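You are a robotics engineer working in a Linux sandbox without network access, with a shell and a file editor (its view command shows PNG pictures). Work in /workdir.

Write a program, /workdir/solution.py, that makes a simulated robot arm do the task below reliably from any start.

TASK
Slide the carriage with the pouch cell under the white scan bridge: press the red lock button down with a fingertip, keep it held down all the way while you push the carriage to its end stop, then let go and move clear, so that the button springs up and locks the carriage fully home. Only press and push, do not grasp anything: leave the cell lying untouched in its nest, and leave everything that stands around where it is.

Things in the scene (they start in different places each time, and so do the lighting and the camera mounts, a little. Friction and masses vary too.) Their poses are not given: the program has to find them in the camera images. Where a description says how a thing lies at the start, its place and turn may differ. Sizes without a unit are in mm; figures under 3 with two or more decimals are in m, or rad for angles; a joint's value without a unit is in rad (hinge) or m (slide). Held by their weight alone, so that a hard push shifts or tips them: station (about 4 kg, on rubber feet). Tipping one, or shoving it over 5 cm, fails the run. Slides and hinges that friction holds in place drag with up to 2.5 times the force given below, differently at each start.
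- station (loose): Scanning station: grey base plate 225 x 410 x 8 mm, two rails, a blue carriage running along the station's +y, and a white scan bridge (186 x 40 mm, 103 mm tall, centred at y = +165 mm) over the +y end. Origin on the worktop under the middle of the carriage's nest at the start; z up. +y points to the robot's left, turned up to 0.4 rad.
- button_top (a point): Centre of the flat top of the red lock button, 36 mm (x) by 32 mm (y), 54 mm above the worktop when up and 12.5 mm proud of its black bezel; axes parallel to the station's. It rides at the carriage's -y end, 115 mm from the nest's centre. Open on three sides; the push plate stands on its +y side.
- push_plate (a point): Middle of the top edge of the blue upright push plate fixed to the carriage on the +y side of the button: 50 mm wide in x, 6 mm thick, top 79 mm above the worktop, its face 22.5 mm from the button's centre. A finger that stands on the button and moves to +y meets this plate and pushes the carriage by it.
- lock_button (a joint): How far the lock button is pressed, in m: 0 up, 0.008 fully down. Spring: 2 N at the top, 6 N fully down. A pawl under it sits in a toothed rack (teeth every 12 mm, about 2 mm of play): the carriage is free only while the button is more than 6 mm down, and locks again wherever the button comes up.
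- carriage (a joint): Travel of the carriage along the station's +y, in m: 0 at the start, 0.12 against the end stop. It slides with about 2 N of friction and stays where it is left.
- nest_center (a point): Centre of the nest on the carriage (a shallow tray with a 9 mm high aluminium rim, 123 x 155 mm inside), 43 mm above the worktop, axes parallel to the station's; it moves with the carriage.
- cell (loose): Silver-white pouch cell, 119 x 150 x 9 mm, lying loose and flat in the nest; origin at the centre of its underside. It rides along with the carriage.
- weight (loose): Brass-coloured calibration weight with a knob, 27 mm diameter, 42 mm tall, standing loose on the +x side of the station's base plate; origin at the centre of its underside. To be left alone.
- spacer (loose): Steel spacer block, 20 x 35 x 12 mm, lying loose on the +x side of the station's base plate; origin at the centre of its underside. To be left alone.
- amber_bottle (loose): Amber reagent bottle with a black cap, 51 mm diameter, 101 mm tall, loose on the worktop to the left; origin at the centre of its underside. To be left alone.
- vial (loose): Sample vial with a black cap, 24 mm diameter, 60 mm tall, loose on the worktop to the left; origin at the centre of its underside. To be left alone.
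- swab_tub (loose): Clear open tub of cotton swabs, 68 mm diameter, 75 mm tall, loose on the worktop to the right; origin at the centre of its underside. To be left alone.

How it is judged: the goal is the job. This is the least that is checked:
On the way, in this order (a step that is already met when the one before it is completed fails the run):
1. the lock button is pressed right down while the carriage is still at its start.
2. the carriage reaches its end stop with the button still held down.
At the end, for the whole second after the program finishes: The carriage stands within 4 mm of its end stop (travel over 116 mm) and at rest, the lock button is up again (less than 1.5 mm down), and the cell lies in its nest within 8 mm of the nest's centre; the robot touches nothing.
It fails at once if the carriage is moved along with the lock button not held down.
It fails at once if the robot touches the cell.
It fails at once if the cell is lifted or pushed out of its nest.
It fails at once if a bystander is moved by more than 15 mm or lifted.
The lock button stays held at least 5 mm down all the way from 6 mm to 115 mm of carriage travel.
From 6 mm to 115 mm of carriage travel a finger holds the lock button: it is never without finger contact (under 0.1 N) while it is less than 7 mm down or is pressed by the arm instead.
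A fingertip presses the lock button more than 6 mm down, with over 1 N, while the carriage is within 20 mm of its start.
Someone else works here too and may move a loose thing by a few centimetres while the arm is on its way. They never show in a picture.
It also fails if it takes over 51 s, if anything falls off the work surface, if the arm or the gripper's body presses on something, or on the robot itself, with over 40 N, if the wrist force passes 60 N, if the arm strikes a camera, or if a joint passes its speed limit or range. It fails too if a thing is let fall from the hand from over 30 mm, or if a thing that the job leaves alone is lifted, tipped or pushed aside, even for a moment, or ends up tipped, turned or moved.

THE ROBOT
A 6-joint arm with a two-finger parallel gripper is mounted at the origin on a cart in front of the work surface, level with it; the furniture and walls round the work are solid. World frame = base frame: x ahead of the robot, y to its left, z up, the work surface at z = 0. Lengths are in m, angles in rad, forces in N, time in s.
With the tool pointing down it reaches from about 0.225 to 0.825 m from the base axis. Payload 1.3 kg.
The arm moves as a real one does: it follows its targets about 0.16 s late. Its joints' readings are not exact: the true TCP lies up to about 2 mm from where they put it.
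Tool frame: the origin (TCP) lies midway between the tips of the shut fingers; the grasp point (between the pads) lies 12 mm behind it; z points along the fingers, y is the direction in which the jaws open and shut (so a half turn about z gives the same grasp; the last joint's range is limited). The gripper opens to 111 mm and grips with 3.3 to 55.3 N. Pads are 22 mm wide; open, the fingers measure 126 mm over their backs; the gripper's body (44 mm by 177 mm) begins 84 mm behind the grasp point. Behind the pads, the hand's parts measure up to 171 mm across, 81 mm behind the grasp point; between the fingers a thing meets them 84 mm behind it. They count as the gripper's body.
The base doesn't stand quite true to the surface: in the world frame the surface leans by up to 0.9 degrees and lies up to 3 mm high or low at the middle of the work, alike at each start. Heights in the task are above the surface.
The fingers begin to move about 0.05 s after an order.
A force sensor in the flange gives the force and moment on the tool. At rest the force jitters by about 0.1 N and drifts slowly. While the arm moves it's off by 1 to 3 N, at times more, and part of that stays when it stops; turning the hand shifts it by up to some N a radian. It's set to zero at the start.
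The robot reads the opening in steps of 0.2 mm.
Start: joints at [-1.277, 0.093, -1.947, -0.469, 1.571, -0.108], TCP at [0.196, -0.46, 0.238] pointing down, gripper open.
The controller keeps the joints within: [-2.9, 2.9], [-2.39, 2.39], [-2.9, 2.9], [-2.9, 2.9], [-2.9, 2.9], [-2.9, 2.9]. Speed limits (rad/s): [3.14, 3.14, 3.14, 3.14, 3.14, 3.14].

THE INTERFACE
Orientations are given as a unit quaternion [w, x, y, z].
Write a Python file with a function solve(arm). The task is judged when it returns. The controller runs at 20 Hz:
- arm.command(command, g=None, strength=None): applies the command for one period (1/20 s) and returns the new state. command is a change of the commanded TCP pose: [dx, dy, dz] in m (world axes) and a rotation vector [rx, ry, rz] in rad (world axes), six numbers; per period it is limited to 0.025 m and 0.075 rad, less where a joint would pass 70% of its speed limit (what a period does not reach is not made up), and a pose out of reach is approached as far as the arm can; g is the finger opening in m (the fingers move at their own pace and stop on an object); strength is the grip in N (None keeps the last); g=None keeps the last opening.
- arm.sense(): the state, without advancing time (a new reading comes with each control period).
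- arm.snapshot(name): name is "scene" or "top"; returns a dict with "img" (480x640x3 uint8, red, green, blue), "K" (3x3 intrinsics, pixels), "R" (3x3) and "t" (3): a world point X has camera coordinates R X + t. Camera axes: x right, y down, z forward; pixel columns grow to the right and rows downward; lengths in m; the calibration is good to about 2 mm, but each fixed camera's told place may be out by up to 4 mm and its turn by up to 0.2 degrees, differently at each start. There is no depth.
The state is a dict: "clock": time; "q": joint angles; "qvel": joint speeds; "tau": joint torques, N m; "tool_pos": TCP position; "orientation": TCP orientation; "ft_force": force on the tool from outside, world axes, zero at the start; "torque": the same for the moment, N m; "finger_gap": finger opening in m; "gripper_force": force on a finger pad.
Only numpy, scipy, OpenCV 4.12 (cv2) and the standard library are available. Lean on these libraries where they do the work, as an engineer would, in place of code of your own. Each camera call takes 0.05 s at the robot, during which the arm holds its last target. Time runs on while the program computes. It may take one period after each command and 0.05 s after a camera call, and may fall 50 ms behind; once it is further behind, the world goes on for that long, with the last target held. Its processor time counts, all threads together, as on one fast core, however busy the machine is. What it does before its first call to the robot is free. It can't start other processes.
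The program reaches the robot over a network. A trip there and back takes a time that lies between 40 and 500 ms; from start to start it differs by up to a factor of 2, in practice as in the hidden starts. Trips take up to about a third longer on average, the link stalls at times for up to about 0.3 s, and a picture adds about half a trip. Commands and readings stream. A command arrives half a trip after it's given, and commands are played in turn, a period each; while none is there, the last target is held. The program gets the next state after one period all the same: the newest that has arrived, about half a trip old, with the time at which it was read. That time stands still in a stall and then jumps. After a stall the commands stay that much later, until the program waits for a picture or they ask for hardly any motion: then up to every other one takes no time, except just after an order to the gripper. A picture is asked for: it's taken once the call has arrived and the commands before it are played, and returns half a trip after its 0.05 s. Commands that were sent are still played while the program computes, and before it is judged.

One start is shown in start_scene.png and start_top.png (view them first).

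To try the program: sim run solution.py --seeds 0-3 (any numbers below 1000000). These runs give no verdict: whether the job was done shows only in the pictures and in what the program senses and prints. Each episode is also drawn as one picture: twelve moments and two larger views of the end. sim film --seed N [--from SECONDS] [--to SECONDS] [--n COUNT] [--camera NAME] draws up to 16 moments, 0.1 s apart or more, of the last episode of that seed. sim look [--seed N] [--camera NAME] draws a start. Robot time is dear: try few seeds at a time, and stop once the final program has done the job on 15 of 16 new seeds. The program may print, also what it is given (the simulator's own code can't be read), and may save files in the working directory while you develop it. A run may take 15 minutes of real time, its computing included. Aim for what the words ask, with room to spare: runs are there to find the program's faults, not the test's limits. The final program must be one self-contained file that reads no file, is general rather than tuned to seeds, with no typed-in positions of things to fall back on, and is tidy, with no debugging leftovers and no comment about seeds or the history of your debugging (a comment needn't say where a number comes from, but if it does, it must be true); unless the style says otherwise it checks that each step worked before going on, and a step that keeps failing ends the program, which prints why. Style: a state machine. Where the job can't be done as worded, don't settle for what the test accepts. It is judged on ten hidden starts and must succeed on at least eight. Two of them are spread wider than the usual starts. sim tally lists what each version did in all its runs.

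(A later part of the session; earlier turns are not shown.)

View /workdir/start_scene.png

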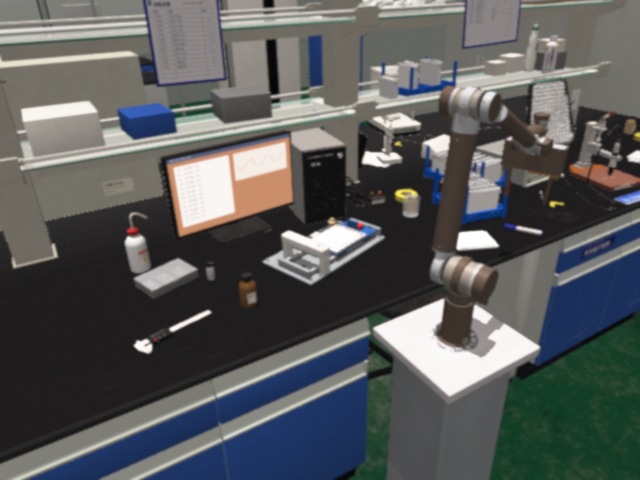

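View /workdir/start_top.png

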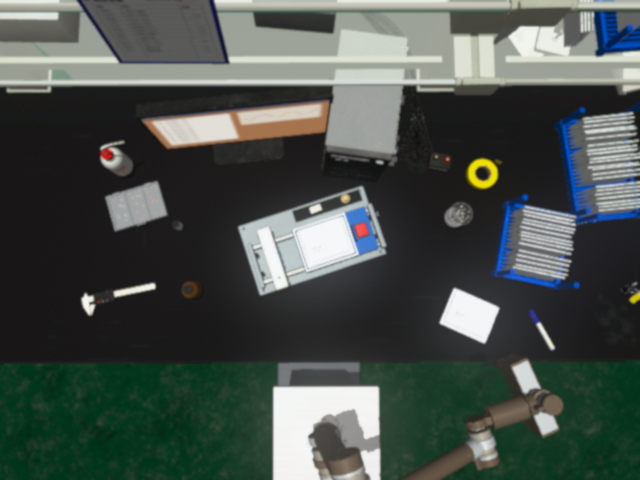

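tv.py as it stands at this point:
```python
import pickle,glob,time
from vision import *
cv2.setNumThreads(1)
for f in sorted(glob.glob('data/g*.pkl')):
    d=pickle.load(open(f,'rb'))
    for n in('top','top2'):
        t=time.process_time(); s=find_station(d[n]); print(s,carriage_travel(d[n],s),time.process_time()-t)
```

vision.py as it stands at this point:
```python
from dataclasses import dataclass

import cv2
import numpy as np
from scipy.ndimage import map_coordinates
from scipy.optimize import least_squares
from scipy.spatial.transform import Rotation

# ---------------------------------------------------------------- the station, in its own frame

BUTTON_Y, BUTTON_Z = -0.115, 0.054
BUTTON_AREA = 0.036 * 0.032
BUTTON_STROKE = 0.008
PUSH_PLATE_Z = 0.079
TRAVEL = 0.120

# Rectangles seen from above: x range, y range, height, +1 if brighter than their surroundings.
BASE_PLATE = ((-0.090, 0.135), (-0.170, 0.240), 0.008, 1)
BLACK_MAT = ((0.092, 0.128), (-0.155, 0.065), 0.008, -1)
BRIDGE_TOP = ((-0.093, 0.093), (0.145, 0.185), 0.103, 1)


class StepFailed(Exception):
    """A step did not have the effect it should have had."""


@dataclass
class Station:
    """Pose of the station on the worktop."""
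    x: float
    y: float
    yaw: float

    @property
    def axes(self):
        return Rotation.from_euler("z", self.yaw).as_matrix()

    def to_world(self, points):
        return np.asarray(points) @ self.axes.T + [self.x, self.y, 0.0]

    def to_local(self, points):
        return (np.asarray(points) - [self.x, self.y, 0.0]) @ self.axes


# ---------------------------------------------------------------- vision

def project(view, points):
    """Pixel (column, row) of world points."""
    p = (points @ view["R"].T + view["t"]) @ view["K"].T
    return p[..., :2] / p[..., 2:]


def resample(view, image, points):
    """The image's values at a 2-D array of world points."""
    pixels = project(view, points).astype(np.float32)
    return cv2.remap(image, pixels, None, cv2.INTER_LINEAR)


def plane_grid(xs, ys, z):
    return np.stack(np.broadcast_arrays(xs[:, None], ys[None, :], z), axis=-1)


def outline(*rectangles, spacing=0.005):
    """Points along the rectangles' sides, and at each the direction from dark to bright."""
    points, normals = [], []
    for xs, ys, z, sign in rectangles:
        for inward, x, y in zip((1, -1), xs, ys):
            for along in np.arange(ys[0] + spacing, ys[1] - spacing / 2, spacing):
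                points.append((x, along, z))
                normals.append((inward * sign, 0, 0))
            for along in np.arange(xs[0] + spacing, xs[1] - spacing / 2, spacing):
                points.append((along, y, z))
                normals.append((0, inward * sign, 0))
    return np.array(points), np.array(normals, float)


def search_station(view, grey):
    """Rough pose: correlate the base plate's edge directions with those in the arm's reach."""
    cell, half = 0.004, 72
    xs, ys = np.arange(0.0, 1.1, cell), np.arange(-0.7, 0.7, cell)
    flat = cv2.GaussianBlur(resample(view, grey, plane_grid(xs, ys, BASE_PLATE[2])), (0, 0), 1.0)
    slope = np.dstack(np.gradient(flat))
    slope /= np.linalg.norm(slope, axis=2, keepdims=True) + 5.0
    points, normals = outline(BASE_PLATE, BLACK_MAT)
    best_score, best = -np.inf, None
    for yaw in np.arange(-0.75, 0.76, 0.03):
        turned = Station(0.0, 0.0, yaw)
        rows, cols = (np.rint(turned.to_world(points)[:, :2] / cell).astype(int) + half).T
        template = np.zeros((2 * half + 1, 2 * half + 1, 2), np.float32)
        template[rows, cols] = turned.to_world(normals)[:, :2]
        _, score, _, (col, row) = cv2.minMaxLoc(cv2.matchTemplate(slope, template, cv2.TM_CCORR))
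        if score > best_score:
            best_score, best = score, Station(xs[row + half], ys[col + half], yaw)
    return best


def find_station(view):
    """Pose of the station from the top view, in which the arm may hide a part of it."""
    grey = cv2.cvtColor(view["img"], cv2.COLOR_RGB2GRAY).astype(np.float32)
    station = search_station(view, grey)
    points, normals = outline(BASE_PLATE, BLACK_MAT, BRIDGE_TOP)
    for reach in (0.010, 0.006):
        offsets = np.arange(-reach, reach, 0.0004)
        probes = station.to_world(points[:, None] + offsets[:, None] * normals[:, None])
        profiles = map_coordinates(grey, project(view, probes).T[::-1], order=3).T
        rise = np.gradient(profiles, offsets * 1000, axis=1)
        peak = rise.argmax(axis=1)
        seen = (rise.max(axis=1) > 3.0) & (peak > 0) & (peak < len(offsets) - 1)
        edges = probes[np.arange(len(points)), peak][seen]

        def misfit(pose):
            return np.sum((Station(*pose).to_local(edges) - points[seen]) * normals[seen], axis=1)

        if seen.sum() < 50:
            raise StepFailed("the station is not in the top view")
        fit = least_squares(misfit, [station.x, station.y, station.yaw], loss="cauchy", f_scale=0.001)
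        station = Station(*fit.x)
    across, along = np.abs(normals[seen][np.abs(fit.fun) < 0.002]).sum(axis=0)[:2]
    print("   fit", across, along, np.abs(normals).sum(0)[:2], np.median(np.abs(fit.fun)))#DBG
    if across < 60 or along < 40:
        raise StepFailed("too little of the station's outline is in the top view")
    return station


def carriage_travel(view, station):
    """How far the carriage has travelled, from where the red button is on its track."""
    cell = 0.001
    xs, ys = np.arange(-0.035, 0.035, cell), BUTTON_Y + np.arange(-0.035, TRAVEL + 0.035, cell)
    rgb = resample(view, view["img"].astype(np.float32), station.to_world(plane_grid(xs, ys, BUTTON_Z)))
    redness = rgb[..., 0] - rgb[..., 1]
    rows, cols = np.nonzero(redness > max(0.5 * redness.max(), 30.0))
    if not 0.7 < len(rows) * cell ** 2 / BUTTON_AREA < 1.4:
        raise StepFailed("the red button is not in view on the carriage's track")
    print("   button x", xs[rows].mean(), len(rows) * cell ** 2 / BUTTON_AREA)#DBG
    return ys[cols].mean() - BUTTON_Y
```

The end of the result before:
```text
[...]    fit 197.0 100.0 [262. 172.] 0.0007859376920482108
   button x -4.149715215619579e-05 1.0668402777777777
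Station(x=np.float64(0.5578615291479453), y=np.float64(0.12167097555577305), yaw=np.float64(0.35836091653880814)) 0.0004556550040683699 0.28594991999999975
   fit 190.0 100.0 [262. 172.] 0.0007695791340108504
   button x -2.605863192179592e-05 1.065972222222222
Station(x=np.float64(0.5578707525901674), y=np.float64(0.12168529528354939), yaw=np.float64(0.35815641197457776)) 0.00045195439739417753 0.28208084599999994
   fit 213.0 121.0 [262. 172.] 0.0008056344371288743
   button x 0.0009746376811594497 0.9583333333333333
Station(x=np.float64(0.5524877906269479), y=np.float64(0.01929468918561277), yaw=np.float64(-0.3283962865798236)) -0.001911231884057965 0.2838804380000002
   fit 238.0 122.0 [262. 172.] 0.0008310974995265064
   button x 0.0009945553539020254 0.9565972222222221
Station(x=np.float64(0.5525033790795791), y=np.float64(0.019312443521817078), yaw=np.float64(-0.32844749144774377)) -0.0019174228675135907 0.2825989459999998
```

```bash
cd /workdir; python3 - <<'E'
s=open('vision.py').read()
s=s.replace('''    redness = rgb[..., 0] - rgb[..., 1]
    rows, cols = np.nonzero(redness > max(0.5 * redness.max(), 30.0))''','''    redness = (rgb[..., 0] - rgb[..., 1]) / (rgb[..., 0] + rgb[..., 1] + 20.0)
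    rows, cols = np.nonzero(redness > max(0.5 * redness.max(), 0.2))''').replace("< 0.002]","< 0.0025]")
open('vision.py','w').write(s)
E
python3 tv.py | grep -v fit
cat > exp_tail.py <<'E'

import pickle
def solve(arm):
    log=[]; pics=[]; cmd=np.zeros(3); tag=['']
    def step(d=(0,0,0),r=(0,0,0)):
        cmd[:]+=d
        s=arm.command([*d,*r],g=0.0,strength=40); log.append((tag[0],cmd.copy(),s)); return s
    def hold(n):
        for _ in range(n): s=step()
        return s
    def rot(s): return Rotation.from_quat(np.roll(s['orientation'],-1))
    def move(d,r,T):
        n=int(T*20); u=np.linspace(0,1,n+1); w=np.diff(10*u**3-15*u**4+6*u**5)
        for k in w: step(d*k,r*k)
        return hold(12)
    def snap():
        pics.append({n:arm.snapshot(n) for n in('top','scene')}); return pics[-1]['top']
    def goto(p,T):
        s=arm.sense(); s=move(p-s['tool_pos'],(R*rot(s).inv()).as_rotvec(),T)
        print('err',(s['tool_pos']-p)*1000,(R*rot(s).inv()).as_rotvec(),s['ft_force'],s['clock'])
    try:
        st=find_station(snap()); print(st); s=hold(5); print(s)
        def ori(st): return Rotation.from_matrix(st.axes@np.array([[0,-1,0],[-1,0,0],[0,0,-1.]]))
        R=ori(st); tag[0]='go'
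        goto(st.to_world([0,-.119,.22]),2.5); goto(st.to_world([0,-.119,.11]),1.2)
        st=find_station(snap()); print(st); R=ori(st)
        goto(st.to_world([0,-.119,.11]),.6); goto(st.to_world([0,-.119,.066]),1.2)
        st2=find_station(snap()); print(st2)
        if np.hypot(st2.x-st.x,st2.y-st.y)>.003: return
        tag[0]='bias'; hold(4); f0=np.mean([step()['ft_force'] for _ in range(5)],0); print('f0',f0)
        tag[0]='press'
        for i in range(260):
            f=(arm.sense()['ft_force']-f0)@st.axes
            if f[2]>10: break
            step((0,0,-(0.0002 if f[2]<4 else 0.0001)))
        tag[0]='hold'; hold(12); snap(); tag[0]='push'; p0=arm.sense()['tool_pos']
        for i in range(400):
            s=arm.sense(); f=(s['ft_force']-f0)@st.axes; y=((s['tool_pos']-p0)@st.axes)[1]
            if f[1]<-16 or y>.145: break
            v=.012 if .003<y<.11 else .004
            step(st.axes@[0,v/20,np.clip((f[2]-12)*.0001,-.002,.002)/20])
        tag[0]='hold2'; hold(10); snap(); tag[0]='up'
        for i in range(40): step((0,0,.0004))
        move(st.axes@[0,-.01,.06],np.zeros(3),1); move(np.array([0,-.2,.1]),np.zeros(3),1.5)
        v=snap(); st3=find_station(v); print(st3,carriage_travel(v,st3))
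    finally:
        pickle.dump((log,pics,st.axes,(st.x,st.y)),open('/workdir/data/exp.pkl','wb'))
E
cat vision.py exp_tail.py > exp.py; sim run exp.py --seeds 0
```

```text
   button x 0.00023307086614176117 1.1024305555555554
Station(x=np.float64(0.5261508648719649), y=np.float64(0.02087251751761304), yaw=np.float64(0.06732929429210448)) 0.0005307086614173423 0.28507851900000003
   button x 0.0002549173878835848 1.1032986111111112
Station(x=np.float64(0.5261297060900325), y=np.float64(0.020920214491240176), yaw=np.float64(0.0668534364590067)) 0.0004822974036192279 0.294813266
   button x 0.000479536679536708 1.1241319444444444
Station(x=np.float64(0.5982524516025378), y=np.float64(-0.06557417670993329), yaw=np.float64(-0.3919481664980591)) 0.0007482625482625876 0.295097277
   button x 0.00043514965464316 1.1310763888888888
Station(x=np.float64(0.5982714159192755), y=np.float64(-0.06562714811188745), yaw=np.float64(-0.391927038739541)) 0.0007344589409056246 0.27426301099999995
   button x -8.282674772033706e-05 1.142361111111111
Station(x=np.float64(0.5578615291479453), y=np.float64(0.12167097555577305), yaw=np.float64(0.35836091653880814)) 0.0006177811550152068 0.29280438500000017
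   button x -8.946171341922898e-05 1.1449652777777777
Station(x=np.float64(0.5578707525901674), y=np.float64(0.12168529528354939), yaw=np.float64(0.35815641197457776)) 0.0006042456406368663 0.2873375610000002
   button x 0.0006931380107941691 1.1258680555555556
Station(x=np.float64(0.5524877906269479), y=np.float64(0.01929468918561277), yaw=np.float64(-0.3283962865798236)) -0.001104086353122577 0.28057566599999983
   button x 0.0006495791889824311 1.1345486111111112
Station(x=np.float64(0.5525033790795791), y=np.float64(0.019312443521817078), yaw=np.float64(-0.32844749144774377)) -0.0010986993114001364 0.29992805899999997
seed 0: ran (46.63 s, 0.89 s of it while the program computed)
  peaks (forces smoothed over 0.04 s; joint_speed as a share of its limit): {'wrist_N': 28.22, 'joint_speed': 0.41}
  printed:
       fit 249.0 137.0 [262. 172.] 0.0007684617075185418
    Station(x=np.float64(0.5982524516025378), y=np.float64(-0.06557417670993329), yaw=np.float64(-0.3919481664980591))
    {'clock': 0.8417, 'q': array([-1.27235871,  0.10462077, -1.95470344, -0.45838212,  1.57160871,
           -0.1076215 ]), 'qvel': array([ 0.00313335, -0.01733012,  0.02224277, -0.02701383,  0.00096484,
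            0.00160186]), 'tau': array([ -0.08450947, -10.51443729,   8.0944607 ,  -1.81716805,
            -0.01313128,   0.02567534]), 'tool_pos': array([ 0.19619411, -0.45451535,  0.22756553]), 'orientation': array([-0.00990721,  0.83506395, -0.54994624, -0.01136603]), 'ft_force': array([-0.09144532,  0.33435379, -1.26545557]), 'torque': array([ 0.02350115,  0.01533948, -0.00325989]), 'gripper_force': 0.0, 'finger_gap': 0.100097}
    err [-0.7158739  -5.6910985  10.89619208] [ 0.02572843 -0.01495985  0.00522913] [ 6.05421327 -4.24382266 -1.49023042] 3.9417
    err [0.50957457 0.98026884 0.2505712 ] [ 0.00063184  0.00025054 -0.00281188] [ 7.09359644 -4.50613584 -0.52483037] 5.7417
       fit 217.0 107.0 [262. 172.] 0.0008138379531694162
    Station(x=np.float64(0.5982294621591585), y=np.float64(-0.06588942325641088), yaw=np.float64(-0.39206403710265286))
    err [ 0.0162139   0.07910256 -0.00949404] [-7.78405870e-05  2.34402679e-06 -4.19770062e-04] [ 6.96011952 -4.06864363 -1.0043492 ] 7.5333
    err [0.06707543 0.06775769 0.06254439] [-6.37669017e-06  1.77955941e-04  3.73456995e-04] [ 6.67000319 -4.35789954 -0.42670066] 9.3333
       fit 226.0 110.0 [262. 172.] 0.0007969940914722209
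    Station(x=np.float64(0.5981635976589682), y=np.float64(-0.06594643908423752), yaw=np.float64(-0.3938186192252875))
    f0 [ 6.64544706 -4.61604258 -0.39405748]
       fit 248.0 117.0 [262. 172.] 0.001083038582552709
       button x -2.0134228187891746e-05 1.1640625
    Station(x=np.float64(0.5986714756779166), y=np.float64(-0.06486602603130584), yaw=np.float64(-0.3938226774938424)) 0.11962565249813585
seed 0 drawn, picture: /workdir/pics/film_5_0.png
1 run
```

```bash
cd /workdir; cat > ana.py <<'E'
import pickle,numpy as np,cv2
np.set_printoptions(precision=2,suppress=True,linewidth=200)
log,pics,A,o=pickle.load(open('data/exp.pkl','rb'))
i0=[i for i,l in enumerate(log) if l[0]=='bias'][-1]
c0,p0,f0=log[i0][1],log[i0][2]['tool_pos'],log[i0][2]['ft_force']; L0=(p0-[*o,0])@A
for i,(t,c,s) in enumerate(log):
    if i>=i0 and i%4==0: print(t,'%.2f'%s['clock'],((c-c0)@A+L0)*1e3,(s['tool_pos']-[*o,0])@A*1e3,(s['ft_force']-f0)@A, s['torque']@A, s['finger_gap'])
r=[]
for p in pics[1:5]:
    r.append(np.hstack([cv2.resize(p['top']['img'][150:330,220:460,::-1],None,fx=2.5,fy=2.5,interpolation=cv2.INTER_CUBIC),cv2.resize(p['scene']['img'][160:280,260:420,::-1],None,fx=3.75,fy=3.75,interpolation=cv2.INTER_CUBIC)]))
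cv2.imwrite('a.png',np.vstack(r))
E
python3 ana.py
```

View /workdir/pics/film_5_0.png

View /workdir/a.png

```text
press 10.41 [   0.01 -118.91   65.81] [   0.01 -118.91   66.01] [-0.24  0.07 -0.04] [-0.05 -0.27  0.01] 0.000398
press 10.61 [   0.01 -118.91   65.01] [   0.01 -118.9    66.01] [-0.14  0.02 -0.14] [-0.04 -0.27  0.  ] 0.000398
press 10.81 [   0.01 -118.91   64.21] [   0.1  -118.92   65.2 ] [-0.24 -0.05  0.3 ] [-0.04 -0.27  0.01] 0.000398
press 11.01 [   0.01 -118.91   63.41] [  -0.09 -118.91   64.23] [-0.11  0.39 -0.16] [-0.03 -0.26 -0.  ] 0.000398
press 11.21 [   0.01 -118.91   62.61] [  -0.04 -118.91   63.51] [-0.4   0.4  -0.49] [-0.03 -0.24 -0.01] 0.000398
press 11.41 [   0.01 -118.91   61.81] [   0.02 -119.31   62.74] [-0.17  0.03 -0.6 ] [-0.03 -0.24  0.  ] 0.000398
press 11.61 [   0.01 -118.91   61.01] [   0.03 -119.31   61.95] [-0.5   0.22 -0.4 ] [-0.02 -0.24  0.01] 0.000398
press 11.81 [   0.01 -118.91   60.21] [   0.04 -119.32   61.16] [-0.17  0.34 -0.37] [-0.04 -0.25 -0.  ] 0.000398
press 12.01 [   0.01 -118.91   59.41] [   0.03 -119.3    60.35] [ 0.23  0.21 -0.77] [-0.02 -0.27  0.01] 0.000398
press 12.21 [   0.01 -118.91   58.61] [   0.03 -119.31   59.56] [-0.05  0.27 -0.29] [-0.03 -0.26  0.01] 0.000398
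press 12.41 [   0.01 -118.91   57.81] [   0.03 -119.32   58.76] [-0.56  0.52 -0.44] [-0.03 -0.25  0.  ] 0.000398
press 12.60 [   0.01 -118.91   57.01] [   0.03 -119.31   57.99] [ 0.21  0.86 -0.13] [-0.02 -0.26  0.01] 0.000398
press 12.81 [   0.01 -118.91   56.21] [   0.03 -119.31   57.15] [ 0.05  1.22 -0.26] [-0.01 -0.26  0.02] 0.000398
press 13.01 [   0.01 -118.91   55.41] [   0.03 -119.31   56.35] [ 0.49  0.41 -0.07] [-0.02 -0.27  0.01] 0.000398
press 13.20 [   0.01 -118.91   54.61] [   0.03 -119.31   55.59] [0.16 0.6  0.11] [-0.02 -0.27 -0.  ] 0.000398
press 13.41 [   0.01 -118.91   53.81] [   0.03 -119.31   54.76] [-0.11  0.16 -0.19] [-0.04 -0.25  0.  ] 0.000398
press 13.61 [   0.01 -118.91   53.01] [   0.03 -119.31   53.95] [-0.24  0.45 -0.09] [-0.04 -0.27  0.01] 0.000398
press 13.81 [   0.01 -118.91   52.21] [   0.03 -119.31   53.15] [-0.31  0.15 -0.12] [-0.03 -0.25  0.02] 0.000398
press 14.01 [   0.01 -118.91   51.41] [   0.07 -119.31   52.52] [-1.28  0.34  1.03] [-0.03 -0.1   0.02] 0.000398
press 14.21 [   0.01 -118.91   50.61] [   0.16 -119.26   51.93] [-1.63  0.38  2.11] [-0.02  0.03  0.01] 0.000398
press 14.41 [   0.01 -118.91   49.81] [   0.15 -119.25   51.06] [-1.63  0.15  2.34] [-0.04  0.04  0.01] 0.000398
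press 14.61 [   0.01 -118.91   49.01] [   0.13 -119.25   50.2 ] [-1.79 -0.15  2.72] [-0.05  0.1   0.02] 0.000398
press 14.81 [   0.01 -118.91   48.21] [   0.12 -119.25   49.38] [-1.85  0.33  3.08] [-0.05  0.12  0.02] 0.000398
press 15.00 [   0.01 -118.91   47.41] [   0.11 -119.24   48.61] [-2.23 -0.05  3.14] [-0.05  0.18  0.02] 0.000398
press 15.21 [   0.01 -118.91   46.61] [   0.11 -119.22   47.77] [-2.5  -0.22  3.86] [-0.06  0.21  0.03] 0.000398
press 15.41 [   0.01 -118.91   46.11] [   0.11 -119.21   46.97] [-2.44 -0.32  4.42] [-0.04  0.26  0.03] 0.000398
press 15.61 [   0.01 -118.91   45.71] [   0.11 -119.2    46.39] [-2.62 -0.33  4.36] [-0.05  0.27  0.04] 0.000398
press 15.81 [   0.01 -118.91   45.31] [   0.1  -119.2    45.95] [-2.5  -0.18  4.6 ] [-0.05  0.28  0.03] 0.000398
press 16.01 [   0.01 -118.91   44.91] [   0.11 -119.19   45.54] [-2.88  0.11  4.94] [-0.05  0.29  0.02] 0.000398
press 16.21 [   0.01 -118.91   44.51] [   0.09 -119.17   45.12] [-2.9  -0.31  4.88] [-0.11  0.31  0.02] 0.000398
press 16.41 [   0.01 -118.91   44.11] [   0.1  -119.16   44.72] [-3.14 -0.55  5.37] [-0.15  0.33  0.03] 0.000398
press 16.61 [   0.01 -118.91   43.71] [   0.11 -119.16   44.4 ] [-3.33 -0.25  5.76] [-0.14  0.42  0.04] 0.000398
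press 16.81 [   0.01 -118.91   43.31] [   0.13 -119.16   44.35] [-4.98 -0.28  7.46] [-0.15  0.69  0.05] 0.000398
press 17.01 [   0.01 -118.91   42.91] [   0.15 -119.16   44.31] [-5.72 -0.52  9.08] [-0.15  0.95  0.05] 0.000398
hold 17.21 [   0.01 -118.91   42.71] [   0.18 -119.16   44.27] [-6.91 -0.45 10.51] [-0.15  1.19  0.06] 0.000398
hold 17.41 [   0.01 -118.91   42.71] [   0.19 -119.16   44.25] [-7.41 -0.49 11.23] [-0.15  1.29  0.06] 0.000398
hold 17.61 [   0.01 -118.91   42.71] [   0.19 -119.17   44.25] [-7.85 -0.49 11.43] [-0.16  1.3   0.05] 0.000398
push 18.19 [   0.01 -118.51   42.7 ] [   0.19 -119.16   44.25] [-7.66 -0.71 11.45] [-0.16  1.31  0.05] 0.000398
push 18.38 [   0.01 -117.71   42.69] [   0.19 -119.16   44.25] [-7.54 -0.3  11.43] [-0.16  1.3   0.05] 0.000398
push 18.59 [   0.01 -116.91   42.68] [   0.19 -119.17   44.25] [-7.7 -0.7 11.7] [-0.17  1.31  0.06] 0.000398
push 18.79 [   0.01 -116.11   42.67] [   0.18 -119.15   44.26] [-7.44 -1.17 11.33] [-0.24  1.29  0.06] 0.000398
push 18.99 [   0.01 -115.31   42.66] [   0.18 -119.16   44.25] [-7.45 -1.36 11.25] [-0.24  1.3   0.08] 0.000398
push 19.19 [   0.01 -114.51   42.64] [   0.18 -119.17   44.25] [-7.66 -1.06 11.38] [-0.23  1.32  0.08] 0.000398
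push 19.39 [   0.01 -113.71   42.63] [   0.17 -119.17   44.25] [-7.6  -0.93 11.37] [-0.22  1.31  0.08] 0.000398
push 19.58 [   0.01 -112.91   42.62] [   0.18 -119.18   44.25] [-7.36 -0.87 11.29] [-0.23  1.32  0.07] 0.000398
push 19.79 [   0.01 -112.11   42.61] [   0.17 -119.18   44.26] [-7.68 -0.81 11.55] [-0.22  1.31  0.09] 0.000398
push 19.99 [   0.01 -111.31   42.6 ] [   0.18 -119.18   44.23] [-7.88 -0.89 12.52] [-0.24  1.43  0.1 ] 0.000398
push 20.19 [   0.01 -110.51   42.62] [   0.19 -119.17   44.21] [-8.51 -1.6  13.61] [-0.39  1.52  0.1 ] 0.000398
push 20.39 [   0.01 -109.71   42.65] [   0.19 -119.15   44.22] [-8.45 -2.27 13.68] [-0.48  1.51  0.09] 0.000398
push 20.59 [   0.01 -108.91   42.69] [   0.18 -119.14   44.22] [-7.89 -2.58 13.42] [-0.57  1.49  0.1 ] 0.000398
push 20.79 [   0.01 -108.11   42.72] [   0.18 -119.13   44.24] [-8.02 -3.18 13.36] [-0.66  1.46  0.09] 0.000398
push 20.99 [   0.01 -107.31   42.74] [   0.17 -118.83   44.25] [-8.06 -3.45 13.45] [-0.71  1.43  0.09] 0.000398
push 21.19 [   0.01 -106.51   42.77] [   0.16 -118.07   44.26] [-7.63 -3.43 13.58] [-0.71  1.38  0.08] 0.000398
push 21.39 [   0.01 -105.71   42.8 ] [   0.15 -117.27   44.27] [-7.77 -3.44 13.55] [-0.71  1.32  0.09] 0.000398
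push 21.59 [   0.01 -104.91   42.83] [   0.14 -116.49   44.29] [-7.28 -3.39 12.86] [-0.71  1.27  0.08] 0.000398
push 21.79 [   0.01 -103.31   42.85] [   0.13 -115.69   44.3 ] [-7.06 -2.96 12.88] [-0.69  1.21  0.09] 0.000398
push 21.99 [   0.01 -100.91   42.87] [   0.11 -114.42   44.32] [-6.68 -3.62 13.18] [-0.73  1.13  0.08] 0.000398
push 22.19 [  0.01 -98.51  42.9 ] [   0.09 -112.13   44.36] [-5.84 -3.42 12.66] [-0.73  0.96  0.08] 0.000398
push 22.39 [  0.01 -96.11  42.91] [   0.08 -109.74   44.38] [-6.28 -3.48 12.92] [-0.73  1.    0.09] 0.000398
push 22.59 [  0.01 -93.71  42.93] [   0.08 -107.27   44.42] [-6.52 -3.85 13.63] [-0.73  1.08  0.09] 0.000398
push 22.79 [  0.01 -91.31  42.96] [   0.09 -104.8    44.45] [-6.52 -3.63 13.15] [-0.72  1.14  0.08] 0.000398
push 22.99 [  0.01 -88.91  42.99] [   0.09 -102.32   44.48] [-7.35 -3.83 13.7 ] [-0.74  1.2   0.09] 0.000398
push 23.19 [  0.01 -86.51  43.03] [  0.09 -99.86  44.51] [-7.59 -4.14 13.67] [-0.74  1.26  0.08] 0.000398
push 23.39 [  0.01 -84.11  43.07] [  0.09 -97.4   44.55] [-7.57 -3.8  13.8 ] [-0.74  1.27  0.08] 0.000398
push 23.59 [  0.01 -81.71  43.11] [  0.08 -94.95  44.58] [-6.75 -3.75 14.25] [-0.74  1.28  0.08] 0.000398
push 23.78 [  0.01 -79.31  43.16] [  0.08 -92.59  44.61] [-7.24 -3.82 14.45] [-0.74  1.33  0.09] 0.000398
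push 23.99 [  0.01 -76.91  43.2 ] [  0.07 -90.04  44.64] [-7.76 -3.98 13.87] [-0.73  1.34  0.09] 0.000398
push 24.18 [  0.01 -74.51  43.24] [  0.07 -87.68  44.68] [-7.57 -3.93 14.22] [-0.73  1.35  0.08] 0.000398
push 24.39 [  0.01 -72.11  43.29] [  0.07 -85.12  44.71] [-7.72 -4.08 14.58] [-0.75  1.37  0.1 ] 0.000398
push 24.59 [  0.01 -69.71  43.34] [  0.07 -82.66  44.75] [-7.96 -3.53 15.26] [-0.73  1.4   0.1 ] 0.000398
push 24.79 [  0.01 -67.31  43.4 ] [  0.05 -80.2   44.78] [-8.74 -4.11 14.73] [-0.73  1.43  0.08] 0.000398
push 24.99 [  0.01 -64.91  43.45] [  0.05 -77.75  44.81] [-8.29 -4.35 14.49] [-0.73  1.42  0.09] 0.000398
push 25.19 [  0.01 -62.51  43.5 ] [  0.05 -75.29  44.85] [-8.13 -3.95 14.28] [-0.72  1.45  0.09] 0.000398
push 25.39 [  0.01 -60.11  43.55] [  0.04 -72.83  44.88] [-8.2  -3.91 14.62] [-0.75  1.44  0.08] 0.000398
push 25.59 [  0.01 -57.71  43.61] [  0.04 -70.38  44.92] [-7.92 -3.95 14.96] [-0.74  1.47  0.09] 0.000398
push 25.79 [  0.01 -55.31  43.67] [  0.03 -67.93  44.95] [-8.5  -3.94 15.16] [-0.75  1.48  0.09] 0.000398
push 25.99 [  0.01 -52.91  43.73] [  0.02 -65.47  44.99] [-8.59 -4.17 15.37] [-0.75  1.49  0.1 ] 0.000398
push 26.19 [  0.01 -50.51  43.8 ] [  0.02 -63.02  45.03] [-8.72 -4.23 14.69] [-0.73  1.5   0.09] 0.000398
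push 26.39 [  0.01 -48.11  43.85] [  0.01 -60.57  45.06] [-8.25 -4.39 14.91] [-0.75  1.51  0.09] 0.000398
push 26.59 [  0.01 -45.71  43.91] [  0.01 -58.11  45.1 ] [-8.9  -4.52 15.  ] [-0.75  1.53  0.08] 0.000398
push 26.79 [  0.01 -43.31  43.97] [  0.01 -55.66  45.14] [-8.85 -4.32 14.48] [-0.75  1.52  0.09] 0.000398
push 26.92 [  0.01 -40.91  44.02] [  0.   -54.12  45.16] [-8.65 -4.14 14.55] [-0.73  1.53  0.09] 0.000398
push 27.19 [  0.01 -38.51  44.07] [ -0.   -51.49  45.19] [-8.54 -3.81 14.75] [-0.71  1.52  0.09] 0.000398
push 27.39 [  0.01 -36.11  44.12] [ -0.01 -50.6   45.2 ] [-8.6  -3.77 14.38] [-0.73  1.54  0.1 ] 0.000398
push 27.59 [  0.01 -33.71  44.18] [ -0.01 -48.28  45.23] [-8.97 -3.4  15.23] [-0.72  1.57  0.1 ] 0.000398
push 27.78 [  0.01 -31.31  44.24] [ -0.02 -45.92  45.28] [-9.16 -3.71 15.06] [-0.74  1.57  0.09] 0.000398
push 27.99 [  0.01 -28.91  44.3 ] [ -0.02 -43.38  45.31] [-9.22 -4.03 14.93] [-0.74  1.59  0.09] 0.000398
push 28.19 [  0.01 -26.51  44.36] [ -0.03 -40.92  45.34] [-9.16 -4.1  14.97] [-0.73  1.59  0.09] 0.000398
push 28.39 [  0.01 -24.11  44.42] [ -0.03 -38.47  45.38] [-8.77 -3.79 14.99] [-0.73  1.59  0.1 ] 0.000398
push 28.59 [  0.01 -21.71  44.48] [ -0.04 -36.02  45.41] [-8.7  -3.94 14.5 ] [-0.72  1.59  0.1 ] 0.000398
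push 28.79 [  0.01 -19.31  44.54] [ -0.05 -33.56  45.44] [-8.92 -3.57 15.04] [-0.71  1.6   0.1 ] 0.000398
push 28.98 [  0.01 -16.91  44.6 ] [ -0.05 -31.21  45.48] [-8.8  -3.68 14.92] [-0.74  1.61  0.09] 0.000398
push 29.19 [  0.01 -14.51  44.66] [ -0.06 -28.66  45.52] [-8.93 -4.42 15.06] [-0.73  1.62  0.1 ] 0.000398
push 29.39 [  0.01 -12.11  44.72] [ -0.06 -26.2   45.56] [-9.33 -3.91 14.57] [-0.73  1.63  0.09] 0.000398
push 29.59 [ 0.01 -9.71 44.77] [ -0.07 -23.75  45.59] [-9.76 -3.88 14.7 ] [-0.74  1.65  0.1 ] 0.000398
push 29.79 [ 0.01 -7.31 44.82] [ -0.07 -21.3   45.62] [-9.52 -3.28 14.62] [-0.71  1.63  0.08] 0.000398
push 29.99 [ 0.01 -4.91 44.88] [ -0.07 -18.85  45.67] [-9.36 -3.24 14.64] [-0.72  1.64  0.1 ] 0.000398
push 30.15 [ 0.01 -2.51 44.94] [ -0.08 -16.9   45.69] [-9.29 -3.98 15.27] [-0.73  1.62  0.09] 0.000398
push 30.39 [ 0.01 -0.11 45.  ] [ -0.09 -13.93  45.73] [-8.77 -3.53 14.59] [-0.72  1.65  0.1 ] 0.000398
push 30.58 [ 0.01  2.29 45.06] [ -0.09 -11.59  45.77] [-8.75 -4.14 14.76] [-0.73  1.63  0.1 ] 0.000398
push 30.79 [ 0.01  4.69 45.12] [-0.1  -9.04 45.8 ] [-9.38 -3.5  15.35] [-0.74  1.64  0.09] 0.000398
push 30.99 [ 0.01  5.49 45.19] [-0.1  -6.58 45.85] [-9.25 -3.96 15.4 ] [-0.74  1.65  0.09] 0.000398
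push 31.19 [ 0.01  6.29 45.25] [-0.11 -4.12 45.88] [-8.88 -3.71 14.77] [-0.73  1.62  0.09] 0.000398
push 31.39 [ 0.01  7.09 45.3 ] [-0.12 -2.92 45.9 ] [-8.9  -3.81 14.61] [-0.72  1.61  0.1 ] 0.000398
push 31.59 [ 0.01  7.89 45.36] [-0.12 -2.11 45.91] [-8.89 -3.75 14.44] [-0.72  1.59  0.09] 0.000398
push 31.79 [ 0.01  8.69 45.41] [-0.12 -1.33 45.92] [-8.81 -3.7  14.35] [-0.72  1.57  0.09] 0.000398
push 31.99 [ 0.01  9.49 45.45] [-0.12 -0.54 45.94] [-8.36 -3.79 14.29] [-0.73  1.56  0.1 ] 0.000398
push 32.19 [ 0.01 10.29 45.5 ] [-0.13  0.25 45.95] [-8.64 -3.81 14.34] [-0.72  1.55  0.1 ] 0.000398
push 32.38 [ 0.01 11.09 45.54] [-0.13  0.68 45.96] [-8.94 -4.1  14.33] [-0.8   1.6   0.09] 0.000398
push 32.59 [ 0.01 11.89 45.6 ] [-0.12  0.69 45.95] [-9.43 -5.14 15.  ] [-0.94  1.7   0.08] 0.000398
push 32.79 [ 0.01 12.69 45.66] [-0.11  0.71 45.95] [-10.08  -5.84  15.74] [-1.08  1.81  0.1 ] 0.000398
push 32.99 [ 0.01 13.49 45.74] [-0.1   0.72 45.95] [-10.43  -6.35  15.91] [-1.2  1.9  0.1] 0.000398
push 33.19 [ 0.01 14.29 45.82] [-0.1   0.73 45.95] [-10.68  -6.6   16.57] [-1.32  1.99  0.1 ] 0.000398
push 33.39 [ 0.01 15.09 45.91] [-0.09  0.76 45.96] [-11.44  -6.98  16.86] [-1.42  2.08  0.11] 0.000398
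push 33.59 [ 0.01 15.89 46.01] [-0.09  0.76 45.96] [-11.64  -7.53  17.08] [-1.51  2.15  0.1 ] 0.000398
push 33.79 [ 0.01 16.69 46.11] [-0.08  0.78 45.96] [-12.02  -8.33  17.36] [-1.64  2.23  0.11] 0.000398
push 33.99 [ 0.01 17.49 46.22] [-0.07  0.8  45.97] [-12.18  -8.96  17.44] [-1.75  2.29  0.1 ] 0.000398
push 34.19 [ 0.01 18.29 46.34] [-0.07  0.81 45.97] [-12.7   -9.4   17.72] [-1.86  2.36  0.1 ] 0.000398
push 34.39 [ 0.01 19.09 46.45] [-0.06  0.83 45.98] [-13.02  -9.98  17.95] [-1.96  2.42  0.1 ] 0.000398
push 34.59 [ 0.01 19.89 46.58] [-0.06  0.85 45.98] [-13.29 -10.52  18.18] [-2.06  2.48  0.09] 0.000398
push 34.79 [ 0.01 20.69 46.7 ] [ 0.06  0.97 45.99] [-13.18 -10.47  18.06] [-2.15  2.48  0.06] 0.000398
push 34.99 [ 0.01 21.49 46.82] [ 0.06  0.98 46.01] [-13.21 -11.14  17.93] [-2.24  2.52  0.07] 0.000398
push 35.18 [ 0.01 22.29 46.95] [ 0.06  0.99 46.01] [-13.71 -11.61  18.18] [-2.33  2.58  0.07] 0.000398
push 35.39 [ 0.01 23.09 47.08] [ 0.07  1.01 46.02] [-13.89 -12.3   18.21] [-2.45  2.62  0.06] 0.000398
push 35.59 [ 0.01 23.89 47.2 ] [ 0.08  1.03 46.03] [-14.16 -13.05  18.48] [-2.56  2.68  0.06] 0.000398
push 35.79 [ 0.01 24.69 47.33] [ 0.08  1.04 46.04] [-14.58 -13.19  18.74] [-2.67  2.75  0.05] 0.000398
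push 35.99 [ 0.01 25.49 47.47] [ 0.08  1.07 46.04] [-14.92 -14.03  19.04] [-2.78  2.81  0.06] 0.000398
push 36.19 [ 0.01 26.29 47.61] [ 0.09  1.08 46.06] [-15.11 -14.29  19.34] [-2.89  2.85  0.06] 0.000398
push 36.39 [ 0.01 27.09 47.65] [ 2.26  8.03 46.45] [-1.34 -6.09  4.73] [-1.21 -0.17  0.01] 0.000398
push 36.58 [ 0.01 27.89 47.52] [ 2.41  9.62 46.36] [-1.34 -6.36  6.43] [-1.33  0.03  0.04] 0.000398
push 36.79 [ 0.01 28.69 47.41] [ 2.43  9.65 46.35] [-2.29 -7.13  6.89] [-1.5   0.2   0.03] 0.000398
push 36.99 [ 0.01 29.49 47.31] [ 2.46  9.66 46.32] [-3.19 -7.93  7.96] [-1.67  0.4   0.03] 0.000398
push 37.19 [ 0.01 30.29 47.24] [ 2.48  9.68 46.3 ] [-4.05 -8.91  9.07] [-1.84  0.6   0.03] 0.000398
push 37.39 [ 0.01 31.09 47.19] [ 2.5   9.69 46.28] [-4.91 -9.91  9.81] [-1.98  0.77  0.03] 0.000398
push 37.59 [ 0.01 31.89 47.16] [ 2.52  9.71 46.26] [ -5.48 -10.41  10.92] [-2.1   0.93  0.03] 0.000398
push 37.79 [ 0.01 32.69 47.14] [ 2.54  9.73 46.25] [ -6.46 -11.13  11.82] [-2.24  1.09  0.02] 0.000398
push 37.99 [ 0.01 33.49 47.15] [ 2.56  9.74 46.23] [ -7.12 -11.59  12.37] [-2.36  1.24  0.03] 0.000398
hold2 38.19 [ 0.01 33.89 47.15] [ 2.56  9.76 46.22] [ -7.63 -12.49  13.07] [-2.5   1.37  0.02] 0.000398
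hold2 38.39 [ 0.01 33.89 47.15] [ 3.14 13.41 46.31] [ -2.9  -10.43   9.18] [-1.74  0.41  0.07] 0.000398
hold2 38.59 [ 0.01 33.89 47.15] [ 3.15 13.41 46.31] [ -3.91 -10.81   9.6 ] [-1.8   0.62  0.09] 0.000398
up 39.17 [ 0.01 33.89 48.75] [ 3.15 13.41 46.31] [ -4.6  -10.39   9.55] [-1.76  0.64  0.09] 0.000398
up 39.37 [ 0.01 33.89 50.35] [ 3.11 13.4  46.31] [ -3.93 -10.43   9.41] [-1.74  0.52  0.1 ] 0.000398
up 39.57 [ 0.01 33.89 51.95] [ 3.07 13.39 46.3 ] [ -3.5  -10.14   9.1 ] [-1.7   0.37  0.11] 0.000398
up 39.77 [ 0.01 33.89 53.55] [ 3.03 13.38 46.31] [ -2.98 -10.08   9.11] [-1.66  0.22  0.13] 0.000398
up 39.97 [ 0.01 33.89 55.15] [ 2.94 13.35 46.37] [-0.07 -9.06  5.6 ] [-1.53 -0.34  0.13] 0.000398
up 40.17 [ 0.01 33.89 56.75] [ 2.81 13.31 46.47] [ 3.44 -7.77  1.47] [-1.4  -1.    0.12] 0.000398
up 40.37 [ 0.01 33.89 58.35] [ 2.66 13.26 46.59] [ 6.52 -6.93 -2.26] [-1.28 -1.56  0.08] 0.000398
up 40.57 [ 0.01 33.89 59.95] [ 2.37 13.22 47.29] [ 6.87 -6.51 -3.25] [-1.27 -1.65  0.08] 0.000398
up 40.77 [ 0.01 33.89 61.55] [ 1.97 13.23 48.64] [ 5.91 -6.55 -3.02] [-1.3  -1.51  0.06] 0.000398
up 40.97 [ 0.01 33.89 63.15] [ 1.54 13.25 49.78] [ 5.85 -6.5  -3.7 ] [-1.28 -1.47  0.06] 0.000398
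up 41.17 [ 0.01 33.31 66.63] [ 1.09 13.27 50.74] [ 5.56 -6.28 -3.87] [-1.27 -1.4   0.07] 0.000398
up 41.37 [ 0.01 30.71 82.2 ] [-0.13 13.32 53.02] [ 5.19 -6.03 -5.19] [-1.22 -1.28  0.06] 0.000398
up 41.56 [  0.01  27.06 104.11] [-5.09 13.48 60.93] [ 1.38 -5.39 -6.39] [-1.08 -0.58  0.07] 0.000398
up 41.77 [  0.01  24.46 119.68] [-6.79 16.77 81.63] [-1.47 -2.32 -2.51] [-0.27 -0.26  0.01] 0.000398
up 41.97 [  0.01  23.89 123.15] [ -1.78  23.99 110.95] [ 0.23 -1.33 -0.98] [-0.14 -0.29  0.02] 0.000398
up 42.17 [  0.01  23.89 123.15] [ -0.81  24.77 120.67] [ 0.22  0.79 -0.59] [ 0.05 -0.24  0.  ] 0.000398
up 42.37 [  0.01  23.89 123.15] [ -0.83  24.42 122.37] [ 0.19 -1.33 -0.5 ] [-0.22 -0.3   0.  ] 0.000398
up 42.57 [  0.01  23.89 123.15] [ -0.66  25.03 122.89] [-0.51 -0.21 -0.54] [-0.04 -0.25  0.  ] 0.000398
up 42.77 [  1.48  20.33 125.08] [ -0.62  25.39 122.99] [ 0.42  0.7  -0.57] [-0.02 -0.28  0.  ] 0.000398
up 42.97 [  9.32   1.36 135.34] [  0.62  22.51 124.61] [-0.72  1.81 -0.74] [ 0.03 -0.24  0.01] 0.000398
up 43.17 [ 24.27 -34.79 154.9 ] [  7.71   5.31 133.41] [-0.11  2.4  -1.1 ] [ 0.01 -0.24  0.01] 0.000398
up 43.37 [ 42.98 -80.04 179.39] [ 21.82 -28.   151.31] [-0.38  1.7  -1.24] [ 0.02 -0.23  0.  ] 0.000398
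up 43.57 [  60.39 -122.15  202.17] [ 40.   -71.64 174.76] [ 0.64  1.45 -1.62] [-0.02 -0.26  0.01] 0.000398
up 43.77 [  72.   -150.23  217.36] [  57.41 -115.11  198.03] [0.45 0.11 0.19] [-0.04 -0.26  0.01] 0.000398
up 43.97 [  76.22 -160.44  222.89] [  69.81 -150.55  218.51] [0.12 0.57 0.61] [-0.04 -0.27 -0.  ] 0.000398
up 44.17 [  76.43 -160.94  223.15] [  75.14 -162.08  225.93] [-0.06  0.92 -0.55] [-0.02 -0.24  0.  ] 0.000398
up 44.37 [  76.43 -160.94  223.15] [  75.94 -157.3   224.06] [-1.01 -0.14 -1.04] [-0.04 -0.24  0.  ] 0.000398
up 44.57 [  76.43 -160.94  223.15] [  76.25 -159.12  223.29] [-0.36  0.76 -0.58] [-0.03 -0.26  0.01] 0.000398
```

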